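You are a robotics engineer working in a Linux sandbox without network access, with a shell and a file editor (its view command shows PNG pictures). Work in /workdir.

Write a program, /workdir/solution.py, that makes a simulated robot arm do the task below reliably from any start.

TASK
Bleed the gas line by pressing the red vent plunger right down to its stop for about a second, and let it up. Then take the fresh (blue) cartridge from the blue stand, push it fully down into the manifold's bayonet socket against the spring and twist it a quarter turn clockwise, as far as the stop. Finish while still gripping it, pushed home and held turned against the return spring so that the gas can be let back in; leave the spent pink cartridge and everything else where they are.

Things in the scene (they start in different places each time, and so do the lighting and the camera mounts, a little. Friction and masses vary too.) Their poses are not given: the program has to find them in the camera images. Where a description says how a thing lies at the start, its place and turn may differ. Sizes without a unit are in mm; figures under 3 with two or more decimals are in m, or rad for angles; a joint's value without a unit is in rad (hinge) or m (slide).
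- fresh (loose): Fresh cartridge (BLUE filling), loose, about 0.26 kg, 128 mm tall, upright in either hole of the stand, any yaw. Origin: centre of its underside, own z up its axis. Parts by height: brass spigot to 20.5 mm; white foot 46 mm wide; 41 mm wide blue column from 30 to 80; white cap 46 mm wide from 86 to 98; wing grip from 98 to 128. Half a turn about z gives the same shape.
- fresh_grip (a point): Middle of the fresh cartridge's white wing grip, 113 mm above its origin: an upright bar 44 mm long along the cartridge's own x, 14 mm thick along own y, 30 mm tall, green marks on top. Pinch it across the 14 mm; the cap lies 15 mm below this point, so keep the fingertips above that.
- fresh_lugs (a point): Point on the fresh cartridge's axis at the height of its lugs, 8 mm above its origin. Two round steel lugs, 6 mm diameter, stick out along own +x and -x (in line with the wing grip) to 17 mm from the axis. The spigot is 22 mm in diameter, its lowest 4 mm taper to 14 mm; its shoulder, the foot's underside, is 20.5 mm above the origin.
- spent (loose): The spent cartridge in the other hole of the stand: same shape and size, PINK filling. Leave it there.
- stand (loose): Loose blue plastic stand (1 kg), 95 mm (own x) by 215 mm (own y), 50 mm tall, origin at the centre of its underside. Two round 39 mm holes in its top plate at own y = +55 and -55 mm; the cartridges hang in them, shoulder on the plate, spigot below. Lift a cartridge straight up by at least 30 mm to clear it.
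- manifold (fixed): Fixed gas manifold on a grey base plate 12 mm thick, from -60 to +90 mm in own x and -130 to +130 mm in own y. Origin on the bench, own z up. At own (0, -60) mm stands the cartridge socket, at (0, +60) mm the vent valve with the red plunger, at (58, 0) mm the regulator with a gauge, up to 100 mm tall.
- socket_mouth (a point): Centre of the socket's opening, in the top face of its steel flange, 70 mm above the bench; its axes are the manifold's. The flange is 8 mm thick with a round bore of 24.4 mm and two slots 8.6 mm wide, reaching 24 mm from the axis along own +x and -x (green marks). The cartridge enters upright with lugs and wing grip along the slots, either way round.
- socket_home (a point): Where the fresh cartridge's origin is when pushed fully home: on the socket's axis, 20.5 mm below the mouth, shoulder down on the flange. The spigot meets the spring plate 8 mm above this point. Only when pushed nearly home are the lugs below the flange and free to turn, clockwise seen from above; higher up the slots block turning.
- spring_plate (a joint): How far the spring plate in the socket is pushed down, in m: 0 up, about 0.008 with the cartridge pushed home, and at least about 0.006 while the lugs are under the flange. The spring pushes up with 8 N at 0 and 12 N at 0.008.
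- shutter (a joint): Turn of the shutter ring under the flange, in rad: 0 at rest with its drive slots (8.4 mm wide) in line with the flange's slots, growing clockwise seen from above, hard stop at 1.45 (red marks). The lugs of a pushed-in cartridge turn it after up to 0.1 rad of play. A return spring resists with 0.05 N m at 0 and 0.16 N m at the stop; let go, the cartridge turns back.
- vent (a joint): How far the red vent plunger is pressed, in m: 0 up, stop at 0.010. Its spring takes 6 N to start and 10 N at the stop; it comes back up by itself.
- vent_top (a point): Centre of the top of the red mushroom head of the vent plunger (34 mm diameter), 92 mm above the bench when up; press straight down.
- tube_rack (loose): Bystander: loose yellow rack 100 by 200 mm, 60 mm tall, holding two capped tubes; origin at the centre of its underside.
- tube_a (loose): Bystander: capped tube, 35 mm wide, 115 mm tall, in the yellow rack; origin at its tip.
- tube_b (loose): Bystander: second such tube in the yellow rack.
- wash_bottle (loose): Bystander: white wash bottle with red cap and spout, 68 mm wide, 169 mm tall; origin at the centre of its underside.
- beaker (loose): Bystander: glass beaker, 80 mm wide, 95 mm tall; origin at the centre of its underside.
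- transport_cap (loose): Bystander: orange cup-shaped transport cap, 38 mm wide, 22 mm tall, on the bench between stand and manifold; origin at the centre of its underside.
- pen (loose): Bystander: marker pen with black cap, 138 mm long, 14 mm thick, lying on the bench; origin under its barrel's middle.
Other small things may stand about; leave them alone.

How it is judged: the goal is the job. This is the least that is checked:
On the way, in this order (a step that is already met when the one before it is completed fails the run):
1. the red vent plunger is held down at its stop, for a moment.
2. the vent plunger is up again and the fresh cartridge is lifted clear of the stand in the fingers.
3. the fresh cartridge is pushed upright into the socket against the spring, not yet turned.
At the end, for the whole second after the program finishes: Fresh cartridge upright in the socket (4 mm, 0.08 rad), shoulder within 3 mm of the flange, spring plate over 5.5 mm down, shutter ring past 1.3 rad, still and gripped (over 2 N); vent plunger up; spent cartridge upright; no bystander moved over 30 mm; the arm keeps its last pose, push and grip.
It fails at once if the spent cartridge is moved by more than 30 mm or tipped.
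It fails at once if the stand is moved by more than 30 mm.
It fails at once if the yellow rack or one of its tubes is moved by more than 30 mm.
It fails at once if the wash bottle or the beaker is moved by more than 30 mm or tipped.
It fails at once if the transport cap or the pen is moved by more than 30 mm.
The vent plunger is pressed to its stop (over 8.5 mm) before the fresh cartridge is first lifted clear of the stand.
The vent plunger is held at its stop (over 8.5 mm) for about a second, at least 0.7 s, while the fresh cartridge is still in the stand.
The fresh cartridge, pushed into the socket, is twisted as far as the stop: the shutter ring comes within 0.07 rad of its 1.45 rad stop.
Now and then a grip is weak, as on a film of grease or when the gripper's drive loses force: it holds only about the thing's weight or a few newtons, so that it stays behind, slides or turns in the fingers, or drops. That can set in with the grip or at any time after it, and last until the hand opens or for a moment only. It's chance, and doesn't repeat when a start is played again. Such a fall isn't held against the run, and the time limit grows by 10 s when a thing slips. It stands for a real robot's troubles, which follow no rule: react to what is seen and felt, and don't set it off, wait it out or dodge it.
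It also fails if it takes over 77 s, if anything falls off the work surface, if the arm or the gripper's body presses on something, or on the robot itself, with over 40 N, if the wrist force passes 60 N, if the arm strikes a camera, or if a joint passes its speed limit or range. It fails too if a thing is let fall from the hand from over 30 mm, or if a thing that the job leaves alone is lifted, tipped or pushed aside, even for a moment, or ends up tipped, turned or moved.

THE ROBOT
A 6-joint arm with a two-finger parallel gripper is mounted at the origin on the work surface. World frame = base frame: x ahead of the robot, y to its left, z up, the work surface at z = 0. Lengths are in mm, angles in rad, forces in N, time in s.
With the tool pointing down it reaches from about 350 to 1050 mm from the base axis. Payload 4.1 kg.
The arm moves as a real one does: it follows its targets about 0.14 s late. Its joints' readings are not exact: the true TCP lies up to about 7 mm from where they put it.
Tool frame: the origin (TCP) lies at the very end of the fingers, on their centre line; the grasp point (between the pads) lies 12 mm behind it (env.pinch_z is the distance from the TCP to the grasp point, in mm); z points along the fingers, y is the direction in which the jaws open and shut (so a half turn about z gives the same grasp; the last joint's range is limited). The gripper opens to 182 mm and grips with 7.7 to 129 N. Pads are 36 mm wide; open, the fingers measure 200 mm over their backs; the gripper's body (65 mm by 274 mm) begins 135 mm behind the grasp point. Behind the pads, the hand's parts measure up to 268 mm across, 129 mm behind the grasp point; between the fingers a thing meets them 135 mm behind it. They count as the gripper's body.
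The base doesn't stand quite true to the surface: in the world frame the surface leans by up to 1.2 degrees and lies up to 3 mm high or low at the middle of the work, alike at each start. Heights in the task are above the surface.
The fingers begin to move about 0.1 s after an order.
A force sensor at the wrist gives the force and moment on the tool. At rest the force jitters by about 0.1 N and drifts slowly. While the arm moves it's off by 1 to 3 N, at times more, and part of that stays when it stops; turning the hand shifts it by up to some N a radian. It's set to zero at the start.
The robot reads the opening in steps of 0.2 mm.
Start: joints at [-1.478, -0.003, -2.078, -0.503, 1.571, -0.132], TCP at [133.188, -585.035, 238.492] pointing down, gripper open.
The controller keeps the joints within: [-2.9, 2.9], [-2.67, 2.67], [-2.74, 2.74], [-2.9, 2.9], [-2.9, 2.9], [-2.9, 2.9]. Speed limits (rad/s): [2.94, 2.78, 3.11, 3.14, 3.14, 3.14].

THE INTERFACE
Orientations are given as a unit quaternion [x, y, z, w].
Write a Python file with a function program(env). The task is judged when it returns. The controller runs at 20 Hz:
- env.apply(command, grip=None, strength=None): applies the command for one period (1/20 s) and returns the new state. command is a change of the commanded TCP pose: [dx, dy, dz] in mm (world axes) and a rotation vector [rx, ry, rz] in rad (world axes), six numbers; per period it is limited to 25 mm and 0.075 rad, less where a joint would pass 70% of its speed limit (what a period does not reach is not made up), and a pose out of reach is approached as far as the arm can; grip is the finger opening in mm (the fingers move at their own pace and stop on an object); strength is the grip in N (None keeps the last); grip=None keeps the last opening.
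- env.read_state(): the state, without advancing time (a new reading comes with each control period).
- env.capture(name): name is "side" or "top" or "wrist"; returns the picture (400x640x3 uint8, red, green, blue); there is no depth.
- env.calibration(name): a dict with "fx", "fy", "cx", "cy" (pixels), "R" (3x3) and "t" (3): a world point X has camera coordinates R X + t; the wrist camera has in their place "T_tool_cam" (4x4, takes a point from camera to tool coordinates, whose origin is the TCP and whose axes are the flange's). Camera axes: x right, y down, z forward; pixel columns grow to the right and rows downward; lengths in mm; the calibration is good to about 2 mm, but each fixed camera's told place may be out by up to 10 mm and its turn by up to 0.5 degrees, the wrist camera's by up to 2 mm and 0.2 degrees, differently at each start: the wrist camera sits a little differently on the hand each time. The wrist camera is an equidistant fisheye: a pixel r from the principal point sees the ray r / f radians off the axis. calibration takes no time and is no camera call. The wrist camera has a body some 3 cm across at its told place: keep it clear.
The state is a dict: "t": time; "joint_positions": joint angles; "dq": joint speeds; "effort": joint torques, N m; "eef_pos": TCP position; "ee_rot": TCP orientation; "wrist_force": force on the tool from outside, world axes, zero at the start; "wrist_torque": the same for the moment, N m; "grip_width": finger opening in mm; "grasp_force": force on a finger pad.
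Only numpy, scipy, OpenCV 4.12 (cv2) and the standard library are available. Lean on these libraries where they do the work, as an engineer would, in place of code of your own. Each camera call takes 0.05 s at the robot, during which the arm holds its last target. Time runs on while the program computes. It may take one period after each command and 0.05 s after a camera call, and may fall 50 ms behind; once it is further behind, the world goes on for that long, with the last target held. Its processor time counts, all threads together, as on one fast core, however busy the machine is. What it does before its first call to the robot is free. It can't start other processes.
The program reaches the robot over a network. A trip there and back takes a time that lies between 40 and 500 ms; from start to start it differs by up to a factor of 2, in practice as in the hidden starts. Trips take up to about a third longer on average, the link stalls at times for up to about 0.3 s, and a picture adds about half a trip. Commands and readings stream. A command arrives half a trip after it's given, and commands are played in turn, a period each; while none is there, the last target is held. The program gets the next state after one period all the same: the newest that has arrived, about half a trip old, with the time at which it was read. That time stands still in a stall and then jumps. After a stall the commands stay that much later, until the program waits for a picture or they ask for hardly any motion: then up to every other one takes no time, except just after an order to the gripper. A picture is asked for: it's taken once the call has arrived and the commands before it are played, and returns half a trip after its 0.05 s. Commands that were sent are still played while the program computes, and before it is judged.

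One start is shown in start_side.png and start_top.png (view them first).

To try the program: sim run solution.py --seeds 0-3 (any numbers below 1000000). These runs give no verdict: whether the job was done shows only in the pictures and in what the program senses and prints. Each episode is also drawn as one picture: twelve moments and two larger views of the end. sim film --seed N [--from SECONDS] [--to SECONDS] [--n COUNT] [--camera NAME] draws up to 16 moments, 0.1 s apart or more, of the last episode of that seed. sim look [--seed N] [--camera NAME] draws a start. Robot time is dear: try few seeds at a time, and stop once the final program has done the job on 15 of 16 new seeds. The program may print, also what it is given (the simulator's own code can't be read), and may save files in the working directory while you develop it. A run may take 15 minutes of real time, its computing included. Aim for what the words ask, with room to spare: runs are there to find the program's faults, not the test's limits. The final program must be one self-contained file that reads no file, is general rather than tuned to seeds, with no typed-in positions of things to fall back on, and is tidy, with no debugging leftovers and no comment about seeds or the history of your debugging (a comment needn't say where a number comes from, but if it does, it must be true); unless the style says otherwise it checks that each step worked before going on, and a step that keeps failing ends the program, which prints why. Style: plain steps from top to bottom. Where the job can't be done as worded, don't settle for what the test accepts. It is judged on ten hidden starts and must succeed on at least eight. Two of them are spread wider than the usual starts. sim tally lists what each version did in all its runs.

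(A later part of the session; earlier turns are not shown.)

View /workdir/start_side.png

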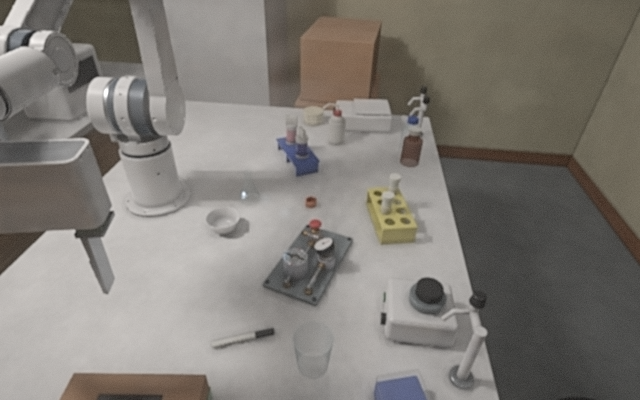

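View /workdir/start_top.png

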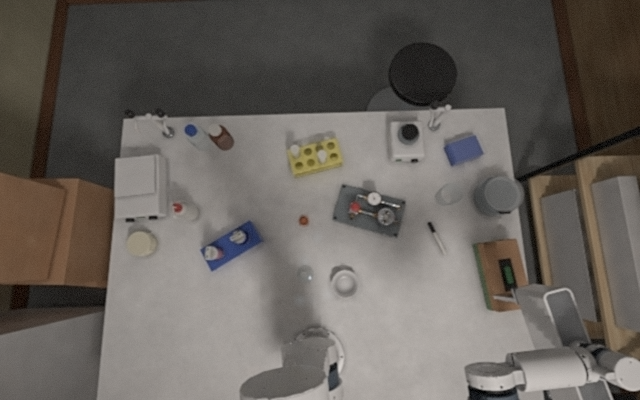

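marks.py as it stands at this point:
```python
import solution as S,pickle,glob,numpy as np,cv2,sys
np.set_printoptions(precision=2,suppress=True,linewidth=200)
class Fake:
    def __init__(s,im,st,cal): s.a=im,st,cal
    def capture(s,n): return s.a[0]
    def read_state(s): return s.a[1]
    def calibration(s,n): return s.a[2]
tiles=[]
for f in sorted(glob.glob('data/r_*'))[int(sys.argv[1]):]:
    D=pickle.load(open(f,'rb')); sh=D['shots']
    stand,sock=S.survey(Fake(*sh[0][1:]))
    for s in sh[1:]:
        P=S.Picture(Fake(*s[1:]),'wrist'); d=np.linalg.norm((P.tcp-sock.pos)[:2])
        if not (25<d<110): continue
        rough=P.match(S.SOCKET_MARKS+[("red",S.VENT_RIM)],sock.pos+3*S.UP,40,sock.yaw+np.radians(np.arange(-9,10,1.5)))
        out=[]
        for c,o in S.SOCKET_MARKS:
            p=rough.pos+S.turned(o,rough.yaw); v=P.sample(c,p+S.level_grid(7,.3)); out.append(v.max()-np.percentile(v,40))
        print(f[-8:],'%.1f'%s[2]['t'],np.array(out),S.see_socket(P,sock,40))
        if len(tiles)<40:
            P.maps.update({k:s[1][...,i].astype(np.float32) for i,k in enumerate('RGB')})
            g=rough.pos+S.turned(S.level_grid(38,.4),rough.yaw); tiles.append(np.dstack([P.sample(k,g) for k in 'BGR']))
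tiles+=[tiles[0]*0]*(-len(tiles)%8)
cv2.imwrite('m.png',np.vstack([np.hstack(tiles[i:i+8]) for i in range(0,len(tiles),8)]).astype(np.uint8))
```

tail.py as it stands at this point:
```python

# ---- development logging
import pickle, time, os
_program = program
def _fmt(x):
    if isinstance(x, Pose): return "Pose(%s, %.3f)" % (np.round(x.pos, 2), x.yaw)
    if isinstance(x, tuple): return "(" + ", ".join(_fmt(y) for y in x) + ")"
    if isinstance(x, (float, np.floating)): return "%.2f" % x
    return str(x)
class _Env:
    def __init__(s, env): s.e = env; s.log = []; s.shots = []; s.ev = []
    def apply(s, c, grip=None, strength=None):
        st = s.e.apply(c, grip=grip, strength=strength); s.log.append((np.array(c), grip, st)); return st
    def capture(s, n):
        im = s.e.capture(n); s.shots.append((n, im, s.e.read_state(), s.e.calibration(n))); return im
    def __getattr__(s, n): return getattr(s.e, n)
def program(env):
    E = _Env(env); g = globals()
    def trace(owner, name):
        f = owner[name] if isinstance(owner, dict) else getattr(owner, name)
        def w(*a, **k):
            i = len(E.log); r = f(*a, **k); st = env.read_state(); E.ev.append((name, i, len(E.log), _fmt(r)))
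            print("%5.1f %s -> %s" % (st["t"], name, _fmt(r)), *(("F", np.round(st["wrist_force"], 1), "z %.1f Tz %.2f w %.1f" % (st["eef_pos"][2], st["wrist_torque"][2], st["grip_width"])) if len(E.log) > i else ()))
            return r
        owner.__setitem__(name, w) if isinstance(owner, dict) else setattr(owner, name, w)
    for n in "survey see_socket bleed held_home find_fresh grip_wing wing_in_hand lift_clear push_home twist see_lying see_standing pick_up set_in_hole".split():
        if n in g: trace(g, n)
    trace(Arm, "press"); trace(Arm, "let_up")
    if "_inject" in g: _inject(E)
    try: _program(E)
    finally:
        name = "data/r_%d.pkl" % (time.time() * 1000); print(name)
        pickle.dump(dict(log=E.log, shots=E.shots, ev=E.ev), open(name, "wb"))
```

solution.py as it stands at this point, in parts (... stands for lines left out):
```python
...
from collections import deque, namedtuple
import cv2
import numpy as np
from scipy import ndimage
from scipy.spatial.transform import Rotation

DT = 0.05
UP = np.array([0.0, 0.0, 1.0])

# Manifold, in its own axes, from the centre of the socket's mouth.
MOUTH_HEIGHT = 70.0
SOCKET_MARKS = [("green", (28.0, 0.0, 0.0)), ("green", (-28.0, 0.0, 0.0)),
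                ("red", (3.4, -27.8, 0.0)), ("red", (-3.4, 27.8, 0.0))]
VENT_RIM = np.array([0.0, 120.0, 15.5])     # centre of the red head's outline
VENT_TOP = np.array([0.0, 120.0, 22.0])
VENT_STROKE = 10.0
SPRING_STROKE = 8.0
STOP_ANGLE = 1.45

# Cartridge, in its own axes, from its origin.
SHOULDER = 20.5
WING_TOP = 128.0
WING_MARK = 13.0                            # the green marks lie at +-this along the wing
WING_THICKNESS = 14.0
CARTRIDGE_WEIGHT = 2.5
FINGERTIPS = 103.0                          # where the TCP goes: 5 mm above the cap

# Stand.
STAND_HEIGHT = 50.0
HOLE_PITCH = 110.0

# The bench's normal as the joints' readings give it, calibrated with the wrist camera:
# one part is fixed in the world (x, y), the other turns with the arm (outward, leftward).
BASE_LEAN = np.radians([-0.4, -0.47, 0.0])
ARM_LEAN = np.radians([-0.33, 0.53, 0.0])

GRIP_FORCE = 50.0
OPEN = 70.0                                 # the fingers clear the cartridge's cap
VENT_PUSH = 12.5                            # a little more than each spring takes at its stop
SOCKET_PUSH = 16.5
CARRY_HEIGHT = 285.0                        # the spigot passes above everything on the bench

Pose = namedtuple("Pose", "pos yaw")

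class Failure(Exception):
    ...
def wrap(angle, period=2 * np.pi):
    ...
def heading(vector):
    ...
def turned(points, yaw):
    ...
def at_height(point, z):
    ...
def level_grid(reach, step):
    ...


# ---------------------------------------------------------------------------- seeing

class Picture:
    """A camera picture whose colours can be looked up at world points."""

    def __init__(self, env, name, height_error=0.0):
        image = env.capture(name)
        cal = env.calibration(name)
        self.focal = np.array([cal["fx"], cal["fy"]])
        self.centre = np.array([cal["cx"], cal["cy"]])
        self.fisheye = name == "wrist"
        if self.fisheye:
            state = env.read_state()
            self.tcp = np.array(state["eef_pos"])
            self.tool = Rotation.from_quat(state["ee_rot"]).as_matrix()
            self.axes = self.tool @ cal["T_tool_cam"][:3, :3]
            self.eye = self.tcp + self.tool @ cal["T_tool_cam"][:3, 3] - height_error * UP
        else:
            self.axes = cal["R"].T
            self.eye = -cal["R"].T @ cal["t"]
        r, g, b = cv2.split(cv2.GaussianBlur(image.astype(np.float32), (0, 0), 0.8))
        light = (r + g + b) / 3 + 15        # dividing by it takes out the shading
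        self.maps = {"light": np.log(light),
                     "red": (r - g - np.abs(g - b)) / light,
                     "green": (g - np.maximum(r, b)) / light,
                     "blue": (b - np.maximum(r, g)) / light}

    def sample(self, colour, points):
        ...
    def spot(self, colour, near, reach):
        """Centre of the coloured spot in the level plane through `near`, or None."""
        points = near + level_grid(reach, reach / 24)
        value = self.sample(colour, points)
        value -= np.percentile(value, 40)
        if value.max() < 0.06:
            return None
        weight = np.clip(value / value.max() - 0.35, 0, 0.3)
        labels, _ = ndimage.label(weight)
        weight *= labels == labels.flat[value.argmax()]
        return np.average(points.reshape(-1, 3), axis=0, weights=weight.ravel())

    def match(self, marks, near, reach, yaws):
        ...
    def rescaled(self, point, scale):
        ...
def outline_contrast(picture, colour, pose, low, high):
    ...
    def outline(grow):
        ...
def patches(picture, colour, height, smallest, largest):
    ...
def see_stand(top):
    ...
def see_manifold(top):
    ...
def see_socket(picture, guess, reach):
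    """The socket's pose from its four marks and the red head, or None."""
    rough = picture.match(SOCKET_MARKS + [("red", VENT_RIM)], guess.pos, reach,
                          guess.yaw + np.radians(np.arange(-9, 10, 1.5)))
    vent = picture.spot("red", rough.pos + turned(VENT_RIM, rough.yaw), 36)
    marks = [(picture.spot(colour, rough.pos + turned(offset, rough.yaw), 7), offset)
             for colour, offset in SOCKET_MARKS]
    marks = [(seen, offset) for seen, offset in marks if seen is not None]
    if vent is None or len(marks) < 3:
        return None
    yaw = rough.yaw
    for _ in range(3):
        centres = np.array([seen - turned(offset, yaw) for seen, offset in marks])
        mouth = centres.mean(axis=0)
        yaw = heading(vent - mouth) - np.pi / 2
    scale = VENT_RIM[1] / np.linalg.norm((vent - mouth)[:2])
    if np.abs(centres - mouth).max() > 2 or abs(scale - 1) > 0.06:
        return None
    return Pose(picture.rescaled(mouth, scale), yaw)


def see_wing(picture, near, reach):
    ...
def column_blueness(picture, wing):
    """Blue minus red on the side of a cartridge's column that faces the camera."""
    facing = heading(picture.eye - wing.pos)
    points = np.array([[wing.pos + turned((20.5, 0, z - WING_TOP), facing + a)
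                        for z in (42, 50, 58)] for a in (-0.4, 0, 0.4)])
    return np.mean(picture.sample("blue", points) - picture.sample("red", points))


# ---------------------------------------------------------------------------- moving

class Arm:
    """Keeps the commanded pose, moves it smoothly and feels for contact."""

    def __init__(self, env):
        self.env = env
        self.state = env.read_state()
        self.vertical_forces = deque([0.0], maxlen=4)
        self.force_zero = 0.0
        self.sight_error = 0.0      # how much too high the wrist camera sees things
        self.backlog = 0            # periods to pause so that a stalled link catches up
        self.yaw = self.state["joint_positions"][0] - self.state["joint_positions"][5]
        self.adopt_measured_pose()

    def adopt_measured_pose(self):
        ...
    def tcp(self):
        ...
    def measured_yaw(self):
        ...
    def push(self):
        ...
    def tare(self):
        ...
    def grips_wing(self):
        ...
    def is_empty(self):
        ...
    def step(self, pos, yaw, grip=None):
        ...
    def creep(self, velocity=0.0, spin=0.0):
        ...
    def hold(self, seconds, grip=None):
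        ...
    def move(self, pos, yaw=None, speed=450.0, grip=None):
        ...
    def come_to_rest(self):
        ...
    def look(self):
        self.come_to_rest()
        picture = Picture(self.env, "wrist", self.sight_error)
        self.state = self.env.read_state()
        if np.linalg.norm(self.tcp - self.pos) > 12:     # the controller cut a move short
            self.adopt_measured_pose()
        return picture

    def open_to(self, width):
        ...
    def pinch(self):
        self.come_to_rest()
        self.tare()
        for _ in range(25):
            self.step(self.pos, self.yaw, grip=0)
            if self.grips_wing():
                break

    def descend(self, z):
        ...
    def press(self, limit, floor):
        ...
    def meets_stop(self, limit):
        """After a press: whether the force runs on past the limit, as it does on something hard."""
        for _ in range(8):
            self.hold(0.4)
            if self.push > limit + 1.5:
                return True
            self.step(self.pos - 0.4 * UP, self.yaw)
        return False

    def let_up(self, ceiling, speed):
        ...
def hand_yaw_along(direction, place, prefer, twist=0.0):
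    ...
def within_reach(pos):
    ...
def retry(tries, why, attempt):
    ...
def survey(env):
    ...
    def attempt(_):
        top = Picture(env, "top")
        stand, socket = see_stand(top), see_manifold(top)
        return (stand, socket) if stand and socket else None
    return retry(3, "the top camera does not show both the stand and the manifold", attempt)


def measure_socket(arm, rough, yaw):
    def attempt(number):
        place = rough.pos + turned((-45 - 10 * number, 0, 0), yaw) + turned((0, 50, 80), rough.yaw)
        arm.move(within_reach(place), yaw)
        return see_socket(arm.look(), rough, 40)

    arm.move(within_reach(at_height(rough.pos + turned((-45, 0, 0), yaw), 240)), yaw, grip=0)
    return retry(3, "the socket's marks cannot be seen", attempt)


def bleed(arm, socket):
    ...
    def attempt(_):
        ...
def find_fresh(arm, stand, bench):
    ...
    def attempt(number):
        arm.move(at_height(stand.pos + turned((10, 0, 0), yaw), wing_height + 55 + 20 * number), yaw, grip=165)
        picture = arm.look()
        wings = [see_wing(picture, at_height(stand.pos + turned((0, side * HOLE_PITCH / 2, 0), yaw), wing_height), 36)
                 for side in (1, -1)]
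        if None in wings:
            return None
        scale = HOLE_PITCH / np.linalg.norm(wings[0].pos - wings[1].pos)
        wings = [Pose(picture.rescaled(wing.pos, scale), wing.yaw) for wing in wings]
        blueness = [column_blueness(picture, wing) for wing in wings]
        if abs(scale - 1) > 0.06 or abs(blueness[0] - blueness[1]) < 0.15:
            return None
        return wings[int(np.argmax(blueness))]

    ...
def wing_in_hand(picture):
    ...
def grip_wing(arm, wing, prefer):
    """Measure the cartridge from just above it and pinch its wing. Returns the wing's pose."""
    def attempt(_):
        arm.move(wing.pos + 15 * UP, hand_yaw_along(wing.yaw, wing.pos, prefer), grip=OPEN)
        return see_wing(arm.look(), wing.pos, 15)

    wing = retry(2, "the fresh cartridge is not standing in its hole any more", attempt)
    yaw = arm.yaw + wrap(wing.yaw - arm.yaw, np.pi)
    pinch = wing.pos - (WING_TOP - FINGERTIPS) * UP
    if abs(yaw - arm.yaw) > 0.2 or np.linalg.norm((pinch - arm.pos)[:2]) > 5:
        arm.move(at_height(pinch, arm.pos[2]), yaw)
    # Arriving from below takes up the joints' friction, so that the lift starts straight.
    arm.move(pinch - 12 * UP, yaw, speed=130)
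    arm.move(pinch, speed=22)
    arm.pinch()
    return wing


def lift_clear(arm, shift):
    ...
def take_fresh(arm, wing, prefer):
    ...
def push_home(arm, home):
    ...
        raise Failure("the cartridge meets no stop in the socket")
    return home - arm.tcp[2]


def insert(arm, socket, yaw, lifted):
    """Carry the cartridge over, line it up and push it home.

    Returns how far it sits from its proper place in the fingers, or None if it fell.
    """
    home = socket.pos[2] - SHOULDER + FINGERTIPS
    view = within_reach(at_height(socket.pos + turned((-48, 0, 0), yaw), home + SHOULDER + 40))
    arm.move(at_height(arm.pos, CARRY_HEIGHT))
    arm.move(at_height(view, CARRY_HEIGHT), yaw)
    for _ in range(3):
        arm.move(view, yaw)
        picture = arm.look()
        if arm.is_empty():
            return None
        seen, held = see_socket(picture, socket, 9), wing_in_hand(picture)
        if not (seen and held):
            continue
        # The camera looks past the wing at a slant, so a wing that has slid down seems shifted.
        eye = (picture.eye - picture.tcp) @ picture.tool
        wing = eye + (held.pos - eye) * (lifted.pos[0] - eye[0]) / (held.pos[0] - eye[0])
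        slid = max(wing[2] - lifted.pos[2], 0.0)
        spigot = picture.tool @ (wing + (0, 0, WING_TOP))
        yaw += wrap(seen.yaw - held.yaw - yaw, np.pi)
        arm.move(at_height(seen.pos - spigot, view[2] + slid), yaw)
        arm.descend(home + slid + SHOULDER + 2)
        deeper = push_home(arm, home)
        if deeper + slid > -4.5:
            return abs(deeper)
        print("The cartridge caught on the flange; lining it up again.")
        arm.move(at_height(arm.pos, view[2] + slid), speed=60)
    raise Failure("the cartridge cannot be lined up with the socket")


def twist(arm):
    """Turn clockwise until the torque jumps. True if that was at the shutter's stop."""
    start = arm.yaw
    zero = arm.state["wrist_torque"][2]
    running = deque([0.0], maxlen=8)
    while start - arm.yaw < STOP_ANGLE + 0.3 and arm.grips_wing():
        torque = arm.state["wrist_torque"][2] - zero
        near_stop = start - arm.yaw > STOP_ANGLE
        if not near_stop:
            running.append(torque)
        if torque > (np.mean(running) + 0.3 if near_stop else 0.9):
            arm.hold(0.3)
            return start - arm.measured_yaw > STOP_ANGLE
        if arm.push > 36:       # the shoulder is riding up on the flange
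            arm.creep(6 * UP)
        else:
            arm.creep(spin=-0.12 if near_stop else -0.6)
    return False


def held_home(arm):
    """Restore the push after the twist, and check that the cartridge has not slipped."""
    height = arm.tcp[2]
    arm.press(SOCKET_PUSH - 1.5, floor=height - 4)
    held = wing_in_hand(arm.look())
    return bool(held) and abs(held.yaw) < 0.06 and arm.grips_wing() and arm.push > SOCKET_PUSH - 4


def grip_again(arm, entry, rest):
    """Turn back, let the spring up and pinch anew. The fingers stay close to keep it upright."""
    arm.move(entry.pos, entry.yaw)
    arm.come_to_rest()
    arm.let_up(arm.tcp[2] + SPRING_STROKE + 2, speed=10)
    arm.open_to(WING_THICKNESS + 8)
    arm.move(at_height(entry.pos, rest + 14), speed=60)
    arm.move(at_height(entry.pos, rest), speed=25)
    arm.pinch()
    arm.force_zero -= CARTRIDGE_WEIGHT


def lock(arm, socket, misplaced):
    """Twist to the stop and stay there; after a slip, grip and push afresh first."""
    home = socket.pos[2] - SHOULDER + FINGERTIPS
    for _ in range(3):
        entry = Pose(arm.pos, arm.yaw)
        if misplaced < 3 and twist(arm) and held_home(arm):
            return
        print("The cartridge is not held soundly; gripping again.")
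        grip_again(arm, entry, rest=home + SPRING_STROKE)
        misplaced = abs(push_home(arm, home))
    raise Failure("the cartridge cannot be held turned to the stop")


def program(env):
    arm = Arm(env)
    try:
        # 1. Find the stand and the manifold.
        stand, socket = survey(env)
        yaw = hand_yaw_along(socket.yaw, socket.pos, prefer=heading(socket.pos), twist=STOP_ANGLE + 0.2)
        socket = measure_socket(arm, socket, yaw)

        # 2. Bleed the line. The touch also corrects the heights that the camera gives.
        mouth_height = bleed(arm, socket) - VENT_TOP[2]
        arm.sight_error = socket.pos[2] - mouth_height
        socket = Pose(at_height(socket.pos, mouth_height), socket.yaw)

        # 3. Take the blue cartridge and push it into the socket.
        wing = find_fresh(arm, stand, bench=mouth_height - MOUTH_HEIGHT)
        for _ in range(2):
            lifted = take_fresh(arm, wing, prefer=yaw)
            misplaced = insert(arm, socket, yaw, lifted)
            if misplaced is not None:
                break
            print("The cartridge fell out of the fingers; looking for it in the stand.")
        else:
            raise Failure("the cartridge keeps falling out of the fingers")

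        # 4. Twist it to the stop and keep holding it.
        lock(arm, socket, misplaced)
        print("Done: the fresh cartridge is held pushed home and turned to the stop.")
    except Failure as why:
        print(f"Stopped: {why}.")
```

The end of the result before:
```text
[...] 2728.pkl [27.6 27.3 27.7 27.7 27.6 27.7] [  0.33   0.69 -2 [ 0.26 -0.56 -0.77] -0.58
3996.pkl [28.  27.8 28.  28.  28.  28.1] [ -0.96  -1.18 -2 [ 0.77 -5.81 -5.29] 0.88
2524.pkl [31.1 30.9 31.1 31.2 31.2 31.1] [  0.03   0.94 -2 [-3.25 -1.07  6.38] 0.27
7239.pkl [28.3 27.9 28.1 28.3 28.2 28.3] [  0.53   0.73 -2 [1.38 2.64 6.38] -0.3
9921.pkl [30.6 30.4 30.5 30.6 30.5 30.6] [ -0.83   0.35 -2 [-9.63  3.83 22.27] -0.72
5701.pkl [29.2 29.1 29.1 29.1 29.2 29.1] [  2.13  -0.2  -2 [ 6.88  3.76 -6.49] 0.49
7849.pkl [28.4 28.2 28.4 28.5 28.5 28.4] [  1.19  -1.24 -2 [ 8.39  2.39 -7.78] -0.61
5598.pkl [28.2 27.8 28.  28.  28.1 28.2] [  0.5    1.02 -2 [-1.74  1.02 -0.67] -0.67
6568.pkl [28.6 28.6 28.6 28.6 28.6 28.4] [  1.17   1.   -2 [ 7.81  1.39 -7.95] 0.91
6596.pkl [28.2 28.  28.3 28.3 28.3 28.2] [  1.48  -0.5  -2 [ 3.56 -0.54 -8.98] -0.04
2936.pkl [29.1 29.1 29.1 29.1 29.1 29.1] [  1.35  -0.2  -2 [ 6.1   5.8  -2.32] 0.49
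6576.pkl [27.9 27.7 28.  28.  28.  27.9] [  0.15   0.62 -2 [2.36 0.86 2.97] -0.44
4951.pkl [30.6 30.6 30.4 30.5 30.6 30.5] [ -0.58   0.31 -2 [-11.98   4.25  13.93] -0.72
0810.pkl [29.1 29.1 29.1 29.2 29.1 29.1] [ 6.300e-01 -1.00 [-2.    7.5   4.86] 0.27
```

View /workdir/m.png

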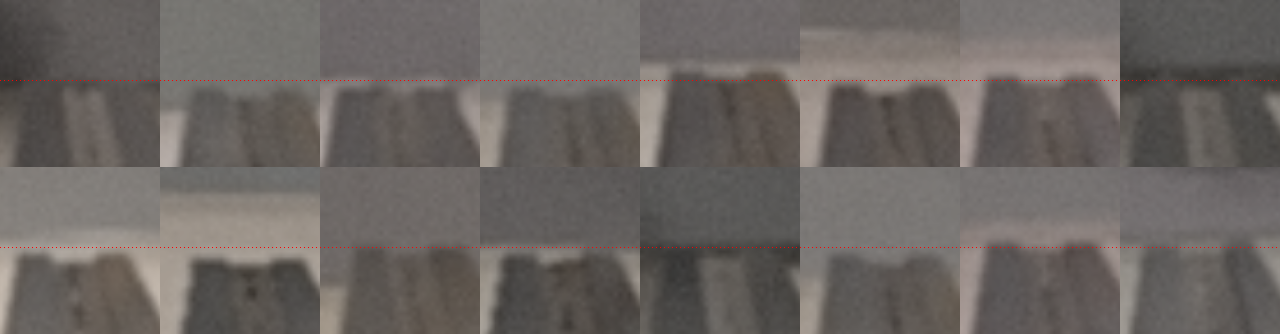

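```bash
cd /workdir; python3 - <<'E'
s=open('solution.py').read()
def rep(a,b):
    global s
    assert s.count(a)==1,a
    s=s.replace(a,b)
def between(a,b,new):
    global s
    i=s.index(a); j=s.index(b,i) if b else len(s)
    s=s[:i]+new+s[j:]
rep("def __init__(self, env, name, height_error=0.0):","def __init__(self, env, name, mount_error=0.0):")
rep('self.tool @ cal["T_tool_cam"][:3, 3] - height_error * UP','self.tool @ (cal["T_tool_cam"][:3, 3] - mount_error)')
rep('''        r, g, b = cv2.split(cv2.GaussianBlur(image.astype(np.float32), (0, 0), 0.8))
''','''        image = cv2.GaussianBlur(image.astype(np.float32), (0, 0), 0.8)
        few = image[::8, ::8] + 1
        cast = np.median(few / few.mean(axis=2, keepdims=True), axis=(0, 1))    # most things are grey
        r, g, b = cv2.split(image / cast)
''')
rep("value.max() < 0.06","value.max() < 0.05")
between("    marks = [(seen, offset) for seen","    return Pose(picture.rescaled(mouth",'''    marks = [(seen, offset) for seen, offset in marks if seen is not None]
    if vent is None or len(marks) < 3:
        return None
    yaw = rough.yaw
    for _ in range(3):
        centres = np.array([seen - turned(offset, yaw) for seen, offset in marks])
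        agreeing = np.linalg.norm(centres - np.median(centres, axis=0), axis=1) < 1.8
        if agreeing.sum() < 2:
            return None
        mouth = centres[agreeing].mean(axis=0)
        yaw = heading(vent - mouth) - np.pi / 2
    scale = VENT_RIM[1] / np.linalg.norm((vent - mouth)[:2])
    if abs(scale - 1) > 0.06:
        return None
''')
rep('''# ---------------------------------------------------------------------------- moving
''','''def camera_mount_error(picture, height_error):
    """How far the wrist camera's told place is out, in the tool frame.

    Its height error is known by touch. The error along the pads, which would put the pinch
    off the cartridge's axis, shows in where the edge of the gripper's body appears.
    """
    shifts = np.arange(-4, 4, 0.1)
    x, y = np.meshgrid(BODY_EDGE[0] + shifts, np.arange(-85.0, 65.0, 2.0))
    points = np.dstack([x, y, np.full_like(x, BODY_EDGE[1] - height_error)])
    light = picture.sample("light", picture.tcp + points @ picture.tool.T)
    contrast = np.abs(ndimage.gaussian_filter1d(light, 2, axis=1, order=1)).mean(axis=0)
    return np.array([shifts[contrast.argmax()], 0.0, -height_error])


# ---------------------------------------------------------------------------- moving
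''')
rep("GRIP_FORCE = 50.0\n","BODY_EDGE = (29.4, -146.5)                  # tool x and z of the gripper body's outline\n\nGRIP_FORCE = 50.0\n")
rep("0.53, 0.0])\n\nBODY","0.53, 0.0])\nBODY")
rep("        self.sight_error = 0.0      # how much too high the wrist camera sees things\n","        self.mount_error = 0.0      # of the wrist camera\n")
rep("self.sight_error)","self.mount_error)")
rep('''def measure_socket(arm, rough, yaw):
''','''def measure_socket(arm, rough, yaw):
    """The socket's pose from close by, and the picture it was found in."""
''')
rep("        return see_socket(arm.look(), rough, 40)\n","        picture = arm.look()\n        socket = see_socket(picture, rough, 40)\n        return (socket, picture) if socket else None\n")
rep("socket = measure_socket(arm, socket, yaw)","socket, picture = measure_socket(arm, socket, yaw)")
rep("arm.sight_error = socket.pos[2] - mouth_height","arm.mount_error = camera_mount_error(picture, socket.pos[2] - mouth_height)")
rep("The touch also corrects the heights that the camera gives.","The touch also serves to calibrate the wrist camera.")
rep("CARTRIDGE_WEIGHT = 2.5\n","")
rep("        self.come_to_rest()\n        self.tare()\n        for _ in range(25)","        for _ in range(25)")
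rep("    arm.move(pinch, speed=22)\n","    arm.move(pinch, speed=22)\n    arm.come_to_rest()\n    arm.tare()\n")
rep("        for _ in range(8):\n            self.hold(0.4)","        for _ in range(16):\n            self.hold(0.4)")
rep("self.pos - 0.4 * UP","self.pos - 0.5 * UP")
rep("arm.push > 36:       # the shoulder is riding up on the flange","arm.push > 32:       # binding in the bore drives the shoulder onto the flange")
rep("    Returns how far it sits from its proper place in the fingers, or None if it fell.","    Returns how far the fingers slid down the wing on the way in, or None if it fell.")
rep("            return abs(deeper)","            return deeper")
between("def grip_again(","def program",'''def grip_again(arm, home):
    """Let go of the wing and pinch it anew.

    Left free on the spring the cartridge would lean or jump out, so meanwhile the
    fingertips hold it home by its cap, which also squares its shoulder on the flange.
    """
    arm.open_to(WING_THICKNESS + 7)
    arm.hold(0.2)
    if push_home(arm, home) < 1.5:
        raise Failure("the cartridge is stuck on its way into the socket")
    arm.pinch()


def lock(arm, socket, slipped):
    """Twist to the stop and stay there; after a slip, turn back and grip afresh first."""
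    home = socket.pos[2] - SHOULDER + FINGERTIPS
    entry_yaw = arm.yaw
    for _ in range(3):
        if slipped:
            print("The cartridge is not held soundly; gripping again.")
            arm.move(arm.pos, entry_yaw)
            arm.come_to_rest()
            grip_again(arm, home)
        if twist(arm) and held_home(arm):
            return
        slipped = True
    raise Failure("the cartridge cannot be held turned to the stop")


''')
rep("misplaced = insert(","slide = insert("); rep("if misplaced is not None","if slide is not None"); rep("lock(arm, socket, misplaced)","lock(arm, socket, slipped=slide > 3)")
open('solution.py','w').write(s)
t=open('tail.py').read()
t=t.replace('held_home find','held_home camera_mount_error find').replace('    return str(x)','    return str(np.round(x,2)) if isinstance(x,np.ndarray) else str(x)')
open('tail.py','w').write(t)
E
python3 marks.py 0 | cut -c1-110; cat solution.py tail.py > dev.py
```

```text
9735.pkl 3.2 [0.15 0.15 0.32 0.31] Pose(pos=array([ 450.25, -267.97,   72.81]), yaw=np.float64(0.0614261729508
9735.pkl 24.1 [0.12 0.11 0.2  0.23] Pose(pos=array([ 449.36, -268.39,   71.71]), yaw=np.float64(0.062225980842
2728.pkl 5.4 [0.16 0.15 0.27 0.33] Pose(pos=array([573.24, 172.47,  75.26]), yaw=np.float64(-0.282430438783876
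2728.pkl 25.9 [0.11 0.12 0.24 0.16] Pose(pos=array([573.49, 172.  ,  72.82]), yaw=np.float64(-0.28542781302850
3996.pkl 3.4 [0.12 0.11 0.23 0.26] Pose(pos=array([ 582.47, -365.3 ,   72.63]), yaw=np.float64(0.3168445859499
3996.pkl 27.2 [0.09 0.07 0.2  0.17] Pose(pos=array([ 581.83, -366.12,   70.86]), yaw=np.float64(0.315151880877
2990.pkl 5.1 [0.13 0.13 0.3  0.3 ] Pose(pos=array([426.35,  41.13,  74.96]), yaw=np.float64(-0.338180117175811
2990.pkl 28.4 [0.08 0.08 0.22 0.2 ] Pose(pos=array([426.76,  40.25,  75.25]), yaw=np.float64(-0.34098129641320
2524.pkl 3.6 [0.16 0.15 0.26 0.31] Pose(pos=array([ 436.49, -194.84,   71.68]), yaw=np.float64(-0.151074565610
2524.pkl 26.9 [0.14 0.11 0.2  0.17] Pose(pos=array([ 435.04, -194.04,   67.69]), yaw=np.float64(-0.15727478330
7239.pkl 5.2 [0.15 0.13 0.32 0.29] Pose(pos=array([415.15,  91.51,  78.07]), yaw=np.float64(-0.081335179846115
7239.pkl 28.7 [0.1  0.09 0.21 0.21] Pose(pos=array([413.51,  90.05,  76.59]), yaw=np.float64(-0.08122636101909
9921.pkl 5.7 [0.11 0.09 0.23 0.33] Pose(pos=array([533.03, 243.89,  76.6 ]), yaw=np.float64(-0.286071686932035
9921.pkl 30.6 [0.09 0.08 0.17 0.23] Pose(pos=array([532.25, 242.51,  76.38]), yaw=np.float64(-0.28796916476747
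5701.pkl 2.9 [0.16 0.14 0.35 0.36] Pose(pos=array([ 437.3 , -347.56,   72.66]), yaw=np.float64(-0.189486591319
5701.pkl 27.1 [0.12 0.08 0.24 0.26] Pose(pos=array([ 434.94, -346.79,   70.07]), yaw=np.float64(-0.18927210829
7849.pkl 5.5 [0.14 0.13 0.26 0.35] Pose(pos=array([600.21, 228.36,  77.38]), yaw=np.float64(-0.238302698447827
7849.pkl 28.5 [0.09 0.1  0.23 0.26] Pose(pos=array([599.93, 226.7 ,  75.95]), yaw=np.float64(-0.23768713318242
5598.pkl 5.6 [0.15 0.12 0.25 0.34] Pose(pos=array([529.9 , 186.96,  77.19]), yaw=np.float64(-0.324517040334069
5598.pkl 30.2 [0.1  0.08 0.16 0.27] Pose(pos=array([528.28, 185.31,  75.51]), yaw=np.float64(-0.32676641840545
6568.pkl 3.2 [0.14 0.11 0.21 0.26] Pose(pos=array([ 442.36, -379.49,   69.34]), yaw=np.float64(0.1966188025302
6568.pkl 26.9 [0.11 0.09 0.14 0.18] Pose(pos=array([ 441.96, -380.75,   69.75]), yaw=np.float64(0.192274046704
6596.pkl 5.2 [0.14 0.12 0.22 0.34] Pose(pos=array([546.32, 136.39,  77.49]), yaw=np.float64(0.2112890497518122
6596.pkl 28.8 [0.14 0.11 0.23 0.3 ] Pose(pos=array([545.36, 134.67,  76.75]), yaw=np.float64(0.204568012196145
2936.pkl 3.0 [0.17 0.13 0.35 0.36] Pose(pos=array([ 436.41, -346.83,   72.14]), yaw=np.float64(-0.190409503773
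2936.pkl 27.3 [0.11 0.1  0.23 0.27] Pose(pos=array([ 435.23, -347.13,   70.86]), yaw=np.float64(-0.18867012384
6576.pkl 4.9 [0.13 0.12 0.28 0.33] Pose(pos=array([425.77,  41.1 ,  74.61]), yaw=np.float64(-0.338606897298161
6576.pkl 30.1 [0.08 0.07 0.21 0.21] Pose(pos=array([425.12,  40.29,  74.3 ]), yaw=np.float64(-0.33968967388570
4951.pkl 5.6 [0.1  0.09 0.24 0.3 ] Pose(pos=array([532.07, 243.76,  74.82]), yaw=np.float64(-0.287876621110688
4951.pkl 6.5 [0.11 0.11 0.26 0.32] Pose(pos=array([532.02, 243.49,  76.5 ]), yaw=np.float64(-0.288322629291243
4951.pkl 30.7 [0.07 0.08 0.19 0.22] Pose(pos=array([531.86, 241.98,  75.02]), yaw=np.float64(-0.28885600033143
0810.pkl 3.4 [0.12 0.13 0.16 0.3 ] Pose(pos=array([ 590.48, -312.95,   75.87]), yaw=np.float64(-0.224069908317
0810.pkl 26.3 [0.12 0.1  0.13 0.22] Pose(pos=array([ 589.2 , -313.29,   74.43]), yaw=np.float64(-0.22376536001
```

```bash
cd /workdir; cat > marks2.py <<'E'
import solution as S,pickle,glob,numpy as np,cv2,sys
np.set_printoptions(precision=2,suppress=True,linewidth=200)
class Fake:
    def __init__(s,im,st,cal): s.a=im,st,cal
    def capture(s,n): return s.a[0]
    def read_state(s): return s.a[1]
    def calibration(s,n): return s.a[2]
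tiles=[];A=[]
for f in sorted(glob.glob('data/r_*'))[int(sys.argv[1]):]:
    D=pickle.load(open(f,'rb')); sh=D['shots']
    stand,sock=S.survey(Fake(*sh[0][1:]))
    for s in sh[1:]:
        P=S.Picture(Fake(*s[1:]),'wrist'); d=np.linalg.norm((P.tcp-sock.pos)[:2])
        if not (25<d<110): continue
        z=S.see_socket(P,sock,40)
        if z is None: print('NONE',f); continue
        g=S.Pose(P.rescaled(z.pos,1),z.yaw); out=[]
        for c,o in S.SOCKET_MARKS:
            p=g.pos+S.turned(o,g.yaw); q=P.spot(c,p,7); out.append(S.turned(q-p,-g.yaw)[:2] if q is not None else [np.nan]*2)
        out=np.ravel(out); A.append(out)
        if np.nanmax(abs(out))>.7:
            print(f[-8:],'%.1f'%s[2]['t'],out)
            G=g.pos+S.turned(S.level_grid(38,.3),g.yaw); tiles.append(np.vstack([np.clip(P.sample(k,G)*600+80,0,255) for k in('red','green')]))
print(np.nanmean(A,0),np.nanstd(A,0))
if tiles: cv2.imwrite('m.png',np.hstack(tiles[:7]).astype(np.uint8))
E
python3 marks2.py 0
```

View /workdir/m.png

```text
9735.pkl 3.2 [-0.43  0.04  0.22  0.23  0.17 -1.13  0.03  0.87]
9735.pkl 24.1 [-0.03 -0.01 -0.03  0.18  0.15 -1.4  -0.11  1.25]
2728.pkl 25.9 [ 0.17 -0.3   0.06 -0.2   0.47 -1.89 -0.2   0.3 ]
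3996.pkl 3.4 [-0.73  0.08  0.49  0.04  0.3  -0.6  -0.06  0.47]
3996.pkl 27.2 [-0.85  0.09  0.77 -0.03  0.29 -0.97 -0.21  0.91]
2990.pkl 28.4 [ 0.39  0.15  0.24 -0.09 -0.12 -0.87 -0.51  0.81]
2524.pkl 3.6 [-0.47  0.25  0.75  0.26  0.08 -1.1  -0.34  0.58]
2524.pkl 26.9 [-0.09 -0.13  0.48 -0.53  1.09 -2.48 -0.41  0.83]
9921.pkl 5.7 [-0.33 -0.2   0.35  0.16  0.23 -0.79 -0.26  0.83]
5701.pkl 27.1 [-0.68 -0.08  3.49  0.15  0.57 -0.82  0.11  0.91]
7849.pkl 5.5 [ 0.08 -0.03  0.48  0.3  -0.18 -0.73 -0.36  0.47]
7849.pkl 28.5 [-0.51 -0.46  1.67 -0.08 -0.37 -0.14 -0.82  0.7 ]
5598.pkl 5.6 [-0.36 -0.3   0.77  0.15 -0.02 -0.77 -0.39  0.93]
5598.pkl 30.2 [-0.58 -0.19  0.1  -0.15  0.66 -0.63 -0.21  0.97]
6568.pkl 3.2 [-0.59 -0.49  0.7  -0.38  0.25 -2.56 -0.12  0.93]
6568.pkl 26.9 [-0.45  0.03  0.45 -0.03  1.15 -1.68 -0.72  2.  ]
6596.pkl 5.2 [-0.75 -0.42  1.82  0.3  -0.47 -0.66 -0.63  0.81]
6596.pkl 28.8 [-1.1  -0.31  1.04 -0.05  0.23 -0.41 -0.16  0.77]
2936.pkl 3.0 [-1.11  0.13  0.08  0.09  0.61 -0.57  0.41  0.36]
2936.pkl 27.3 [-0.62 -0.03  0.4   0.03  0.25 -0.72 -0.03  0.73]
4951.pkl 5.6 [ 0.03 -0.56  0.21 -0.32  0.56 -1.75 -0.18  0.47]
4951.pkl 6.5 [-0.27 -0.04  0.18  0.26  0.29 -1.03 -0.2   0.81]
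0810.pkl 3.4 [-1.41  0.27  0.85  0.11  0.5   0.11 -0.12  1.54]
0810.pkl 26.3 [-1.25  0.18  0.67 -0.04  0.53  0.19 -0.16  1.75]
[-0.38 -0.06  0.52  0.07  0.25 -0.86 -0.21  0.72] [0.46 0.21 0.69 0.22 0.34 0.62 0.25 0.44]
```

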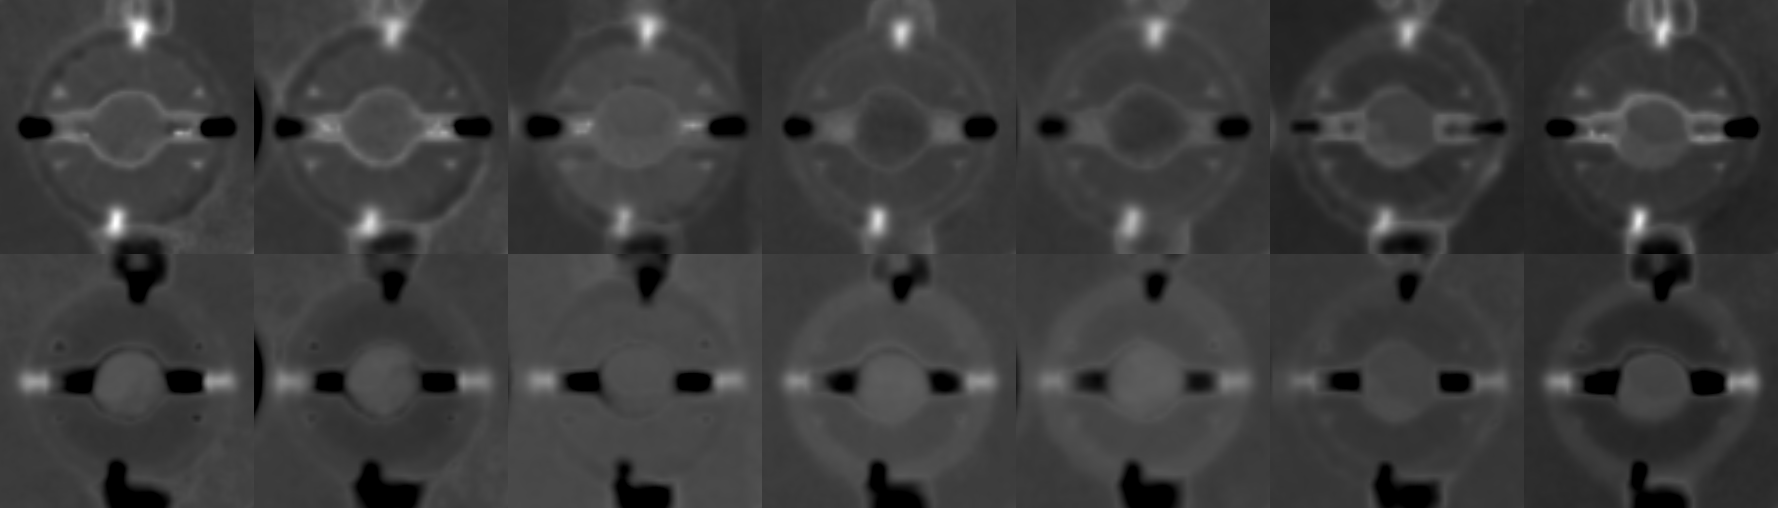

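```bash
cd /workdir; python3 - <<'E'
s=open('solution.py').read()
def rep(a,b):
    global s
    assert s.count(a)==1,a
    s=s.replace(a,b)
def between(a,b,new):
    global s
    i=s.index(a); j=s.index(b,i) if b else len(s)
    s=s[:i]+new+s[j:]
between("    marks = [(picture.spot(colour, rough.pos","    return Pose(picture.rescaled(mouth",'''    marks = [(picture.spot(colour, rough.pos + turned(offset, rough.yaw), 7), offset, colour)
             for colour, offset in SOCKET_MARKS]
    marks = [mark for mark in marks if mark[0] is not None]
    if vent is None or len(marks) < 3:
        return None
    # A mark is a radial stroke, sharp only across: the red ones fix x, the green ones y.
    weights = np.array([(1, 0.05, 1) if colour == "red" else (0.05, 1, 1) for _, _, colour in marks])
    yaw = rough.yaw
    for _ in range(3):
        centres = np.array([turned(seen, -yaw) - offset for seen, offset, _ in marks])
        centre = np.average(centres, axis=0, weights=weights)
        mouth = turned(centre, yaw)
        yaw = heading(vent - mouth) - np.pi / 2
    scale = VENT_RIM[1] / np.linalg.norm((vent - mouth)[:2])
    if np.abs(weights * (centres - centre)).max() > 1.5 or abs(scale - 1) > 0.06:
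        return None
''')
rep('("green", (28.0, 0.0, 0.0)), ("green", (-28.0, 0.0, 0.0))','("green", (27.7, 0.0, 0.0)), ("green", (-27.7, 0.0, 0.0))')
rep('("red", (3.4, -27.8, 0.0)), ("red", (-3.4, 27.8, 0.0))','("red", (3.6, -28.4, 0.0)), ("red", (-3.6, 28.4, 0.0))')
open('solution.py','w').write(s)
E
python3 marks2.py 0 | tail -8;  python3 marks.py 0 | cut -c1-100 | head -12; cat solution.py tail.py > dev.py; time sim run dev.py --seeds 4,13-17 | grep -v -e drawn -e let_up -e "press ->"
```

```text
6568.pkl 26.9 [-0.35 -0.02 -0.07  0.01  0.67 -1.07 -0.67  1.41]
6596.pkl 5.2 [ 0.04 -0.25  2.03  0.24 -0.07  0.03 -0.04  0.24]
6596.pkl 28.8 [-0.87 -0.15  0.75  0.12 -0.02  0.39  0.02  0.29]
2936.pkl 3.0 [-1.27 -0.08 -0.7   0.1  -0.16 -0.11  0.26 -0.31]
6576.pkl 30.1 [ 1.14  0.12  0.23 -0.12  0.08 -0.09 -0.14  0.09]
0810.pkl 3.4 [-1.24  0.01  0.33 -0.07  0.1   0.43 -0.05  0.77]
0810.pkl 26.3 [-1.09  0.04  0.18 -0.12  0.13  0.65 -0.08  1.07]
[-0.11 -0.07  0.19  0.07  0.02 -0.26 -0.03  0.12] [0.58 0.1  0.75 0.11 0.17 0.51 0.18 0.47]
9735.pkl 3.2 [0.15 0.15 0.32 0.31] Pose(pos=array([ 450.31, -267.91,   72.48]), yaw=np.float64(0.062
9735.pkl 24.1 [0.13 0.11 0.19 0.23] Pose(pos=array([ 449.37, -268.33,   71.47]), yaw=np.float64(0.06
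2728.pkl 5.4 [0.16 0.15 0.27 0.33] Pose(pos=array([573.31, 172.57,  74.56]), yaw=np.float64(-0.28153
2728.pkl 25.9 [0.11 0.12 0.24 0.15] Pose(pos=array([573.6 , 171.71,  73.71]), yaw=np.float64(-0.2843
3996.pkl 3.4 [0.12 0.11 0.23 0.25] Pose(pos=array([ 582.55, -365.25,   72.48]), yaw=np.float64(0.317
3996.pkl 27.2 [0.09 0.07 0.2  0.17] Pose(pos=array([ 581.85, -366.08,   70.76]), yaw=np.float64(0.31
2990.pkl 5.1 [0.13 0.13 0.3  0.3 ] Pose(pos=array([426.26,  41.23,  74.63]), yaw=np.float64(-0.33888
2990.pkl 28.4 [0.08 0.08 0.22 0.2 ] Pose(pos=array([426.5 ,  40.37,  75.16]), yaw=np.float64(-0.3433
2524.pkl 3.6 [0.16 0.15 0.26 0.31] Pose(pos=array([ 436.35, -194.71,   71.05]), yaw=np.float64(-0.15
2524.pkl 26.9 [0.14 0.11 0.2  0.17] Pose(pos=array([ 435.4 , -194.42,   68.84]), yaw=np.float64(-0.1
7239.pkl 5.2 [0.15 0.13 0.31 0.29] Pose(pos=array([415.05,  91.56,  77.83]), yaw=np.float64(-0.08210
7239.pkl 28.7 [0.1  0.09 0.2  0.21] Pose(pos=array([413.46,  90.3 ,  75.73]), yaw=np.float64(-0.0813
seed 4: ran (43.55 s, 0.2 s of it while the program computed)
  peaks (forces smoothed over 0.04 s; joint_speed as a share of its limit): {'wrist_N': 29.26, 'joint_speed': 0.28}
  printed:
      0.3 survey -> (Pose([ 565.77 -337.09   50.  ], 2.246), Pose([519.83 242.86  70.  ], -0.314))
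      5.7 see_socket -> Pose([532.14 243.43  76.35], -0.287)
     15.1 bleed -> 98.82 F [ 2.8 -1.2 -1. ] z 99.1 Tz 0.03 w 0.5
     15.1 camera_mount_error -> [1.   0.   0.47]
     18.9 find_fresh -> Pose([ 536.36 -384.09  159.13], 1.828) F [ 1.1 -1.   0.2] z 219.9 Tz -0.00 w 165.0
     22.5 grip_wing -> Pose([ 536.04 -383.85  159.13], 1.833) F [0.7 2.2 1. ] z 134.8 Tz 0.03 w 13.9
     22.9 wing_in_hand -> Pose([ -0.59   0.3  -25.01], 0.003)
     25.2 lift_clear -> True F [ 0.4  0.3 -2.1] z 168.1 Tz -0.00 w 13.9
     25.7 wing_in_hand -> Pose([ -0.6    0.31 -25.01], 0.001)
     30.2 see_socket -> Pose([530.8  242.75  75.53], -0.288)
     30.2 wing_in_hand -> Pose([ -0.58   0.34 -25.02], 0.002)
     37.5 push_home -> -0.12 F [-0.8 -2.3 16.5] z 159.4 Tz 0.04 w 13.9
     41.7 twist -> True F [-13.1   4.5  23.4] z 159.4 Tz 0.88 w 14.0
     42.2 wing_in_hand -> Pose([ -0.6  -0.  -25. ], 0.011)
     42.2 held_home -> True F [-12.8   4.4  23.8] z 159.4 Tz 0.88 w 14.0
    Done: the fresh cartridge is held pushed home and turned to the stop.
    data/r_1799226070843.pkl
seed 13: ran (41.12 s, 0.23 s of it while the program computed)
  peaks (forces smoothed over 0.04 s; joint_speed as a share of its limit): {'wrist_N': 21.27, 'joint_speed': 0.48}
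  printed:
      0.3 survey -> (Pose([480.38 259.4   50.  ], 0.675), Pose([ 578.57 -355.27   70.  ], -0.157))
      3.5 see_socket -> Pose([ 570.64 -366.53   73.25], -0.164)
     12.8 bleed -> 93.89 F [ 1.7 -2.2 -0.5] z 94.4 Tz 0.07 w 0.5
     12.8 camera_mount_error -> [-0.4   0.   -1.36]
     16.3 find_fresh -> Pose([511.71 211.05 163.66], 1.197) F [ 3.5 -3.2 -0. ] z 215.2 Tz 0.14 w 165.0
     20.1 grip_wing -> Pose([511.54 212.17 163.66], 1.196) F [ 3.9 -1.6 -1.9] z 139.3 Tz 0.15 w 13.9
     20.6 wing_in_hand -> Pose([  1.56   1.38 -24.97], -0.001)
     23.2 lift_clear -> True F [ 4.  -2.5 -2.6] z 171.7 Tz 0.15 w 13.9
     23.9 wing_in_hand -> Pose([  1.57   1.37 -24.97], -0.002)
     28.1 see_socket -> Pose([ 570.07 -366.86   69.42], -0.168)
     28.1 wing_in_hand -> Pose([  1.59   1.42 -24.98], 0.001)
     35.1 push_home -> -1.05 F [-2.6  1.6 16.8] z 155.4 Tz 0.07 w 13.9
     39.2 twist -> True F [-4.1  9.4 17.7] z 155.5 Tz 0.99 w 13.9
     39.8 wing_in_hand -> Pose([  1.61   1.38 -25.02], 0.005)
     39.8 held_home -> True F [-4.2  9.4 17.5] z 155.5 Tz 0.99 w 13.9
    Done: the fresh cartridge is held pushed home and turned to the stop.
    data/r_1799226068627.pkl
seed 14: ran (40.25 s, 0.2 s of it while the program computed)
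  peaks (forces smoothed over 0.04 s; joint_speed as a share of its limit): {'wrist_N': 26.08, 'joint_speed': 0.59}
  printed:
      0.4 survey -> (Pose([502.69 115.01  50.  ], 1.410), Pose([ 469.61 -164.25   70.  ], 0.262))
      3.8 see_socket -> Pose([ 472.53 -177.04   73.19], 0.254)
     12.8 bleed -> 93.79 F [ 1.3 -0.3  0.3] z 94.2 Tz -0.01 w 0.5
     12.8 camera_mount_error -> [-0.8  0.  -1.4]
     15.4 find_fresh -> Pose([457.6  113.01 162.38], 2.328) F [0.6 0.6 0. ] z 215.0 Tz -0.01 w 165.0
     21.2 grip_wing -> Pose([456.59 111.1  162.38], 2.324) F [ 1.7 -4.5 -2.7] z 138.2 Tz -0.02 w 13.9
     21.6 wing_in_hand -> Pose([ -0.36   0.57 -25.01], 0.002)
     23.9 lift_clear -> True F [ 0.4 -0.2 -1.4] z 170.9 Tz -0.00 w 13.9
     24.5 wing_in_hand -> Pose([ -0.35   0.56 -25.01], 0.001)
     27.9 see_socket -> Pose([ 471.68 -177.47   69.58], 0.254)
     27.9 wing_in_hand -> Pose([ -0.39   0.61 -25.  ], -0.002)
     34.6 push_home -> -1.80 F [-2.8  3.4 21.1] z 156.1 Tz -0.02 w 13.9
     38.5 twist -> True F [-7.2 -1.3 22.8] z 156.0 Tz 0.89 w 13.9
     38.9 wing_in_hand -> Pose([ -0.24   0.41 -25.01], 0.009)
     38.9 held_home -> True F [-7.6 -1.5 22.7] z 156.0 Tz 0.92 w 13.9
    Done: the fresh cartridge is held pushed home and turned to the stop.
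    data/r_1799226068612.pkl
seed 15: ran (45.27 s, 0.33 s of it while the program computed)
  peaks (forces smoothed over 0.04 s; joint_speed as a share of its limit): {'wrist_N': 19.54, 'joint_speed': 0.33}
  printed:
      0.4 survey -> (Pose([ 529.77 -279.65   50.  ], 2.067), Pose([472.36 283.87  70.  ], -0.314))
      6.0 see_socket -> Pose([478.07 280.01  78.88], -0.315)
     16.3 bleed -> 98.79 F [-2.2  0.3 -1.1] z 99.1 Tz 0.01 w 0.5
     16.3 camera_mount_error -> [ 0.4   0.   -2.09]
     20.2 find_fresh -> Pose([ 486.71 -318.96  159.09], 2.417) F [-0.3  0.3 -0.1] z 220.2 Tz -0.00 w 165.0
     23.9 grip_wing -> Pose([ 486.48 -318.62  159.09], 2.420) F [-1.9  1.4 -3.2] z 134.7 Tz 0.01 w 13.9
     24.3 wing_in_hand -> Pose([  0.11  -1.75 -24.99], -0.003)
     26.6 lift_clear -> True F [-1.8  0.1 -2. ] z 164.6 Tz -0.01 w 13.9
     27.2 wing_in_hand -> Pose([  0.14  -1.76 -25.  ], -0.002)
     31.6 see_socket -> Pose([477.57 279.01  75.57], -0.316)
     31.6 wing_in_hand -> Pose([  0.34  -1.73 -24.98], -0.018)
     39.4 push_home -> -0.04 F [-5.1 -1.4 16. ] z 159.3 Tz 0.03 w 13.9
     43.5 twist -> True F [-2.7 -0.9 17.5] z 159.3 Tz 0.85 w 13.9
     43.9 wing_in_hand -> Pose([ 2.000e-02 -1.860e+00 -2.497e+01], 0.010)
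     43.9 held_home -> True F [-2.9 -1.  17.5] z 159.3 Tz 0.86 w 13.9
    Done: the fresh cartridge is held pushed home and turned to the stop.
    data/r_1799226080183.pkl
seed 16: ran (43.85 s, 0.12 s of it while the program computed)
  peaks (forces smoothed over 0.04 s; joint_speed as a share of its limit): {'wrist_N': 31.62, 'joint_speed': 0.42}
  printed:
      0.3 survey -> (Pose([498.6  274.88  50.  ], 2.246), Pose([ 550.62 -362.02   70.  ], -0.105))
      3.2 see_socket -> Pose([ 555.82 -358.52   73.15], -0.104)
     12.7 bleed -> 93.74 F [ 3.   2.8 -1.3] z 94.9 Tz 0.00 w 0.5
     12.7 camera_mount_error -> [-1.4   0.   -1.42]
     16.1 find_fresh -> Pose([552.76 315.46 163.94], 0.082) F [ 1.6  0.3 -0. ] z 215.1 Tz -0.01 w 165.0
     20.3 grip_wing -> Pose([553.41 316.01 163.94], 0.081) F [2.6 3.  0. ] z 139.6 Tz 0.02 w 13.9
     20.7 wing_in_hand -> Pose([  0.58   0.05 -24.99], 0.002)
     23.0 lift_clear -> True F [ 3.2  3.  -1.2] z 173.8 Tz 0.02 w 13.9
     23.5 wing_in_hand -> Pose([  0.56   0.03 -24.99], 0.001)
     28.1 see_socket -> Pose([ 556.9  -359.81   71.53], -0.105)
     28.1 wing_in_hand -> Pose([ 5.4e-01 -2.0e-02 -2.5e+01], 0.006)
     35.7 push_home -> 5.32 F [-0.4  5.5 17.5] z 148.9 Tz 0.04 w 13.9
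    The cartridge is not held soundly; gripping again.
     37.7 push_home -> 5.32 F [-0.8  4.8 19.8] z 148.9 Tz 0.03 w 20.9
     42.1 twist -> True F [-16.1   3.4  27.7] z 148.9 Tz 1.03 w 13.9
     42.5 wing_in_hand -> Pose([ -2.3    0.1  -25.02], 0.008)
     42.5 held_home -> True F [-16.1   3.4  27.9] z 148.9 Tz 1.05 w 13.9
    Done: the fresh cartridge is held pushed home and turned to the stop.
    data/r_1799226197763.pkl
seed 17: ran (39.88 s, 0.1 s of it while the program computed)
  peaks (forces smoothed over 0.04 s; joint_speed as a share of its limit): {'wrist_N': 31.09, 'joint_speed': 0.49}
  printed:
      0.2 survey -> (Pose([ 467.83 -143.3    50.  ], 2.409), Pose([521.71 150.37  70.  ], -0.105))
      5.2 see_socket -> Pose([537.8  139.56  76.36], -0.097)
     14.0 bleed -> 97.61 F [-1.5 -1.2 -0. ] z 97.9 Tz -0.04 w 0.5
     14.0 camera_mount_error -> [ 0.5   0.   -0.75]
     17.0 find_fresh -> Pose([ 443.68 -197.72  160.97], 2.935) F [-0.9 -0.4  0.1] z 219.0 Tz -0.00 w 165.0
     20.6 grip_wing -> Pose([ 444.54 -196.83  160.97], 2.938) F [-1.9 -1.8 -0.3] z 136.7 Tz -0.03 w 13.9
     21.1 wing_in_hand -> Pose([  0.37  -0.08 -25.  ], 0.000)
     23.4 lift_clear -> True F [-1.8 -1.3 -2.6] z 167.7 Tz -0.03 w 13.9
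     23.9 wing_in_hand -> Pose([  0.36  -0.08 -25.  ], 0.001)
     27.1 see_socket -> Pose([536.58 138.5   73.86], -0.101)
     27.1 wing_in_hand -> Pose([  0.49  -0.11 -25.  ], -0.001)
     34.1 push_home -> -2.01 F [-5.4  0.2 17.4] z 160.1 Tz 0.00 w 13.9
     38.1 twist -> True F [-11.6   0.5  28.8] z 160.2 Tz 0.91 w 13.9
     38.5 wing_in_hand -> Pose([  0.28  -0.12 -25.  ], 0.010)
     38.5 held_home -> True F [-11.3   0.4  28.5] z 160.2 Tz 0.92 w 13.9
    Done: the fresh cartridge is held pushed home and turned to the stop.
    data/r_1799226166552.pkl
6 run

real	4m0.233s
user	0m0.043s
sys	0m0.004s
```

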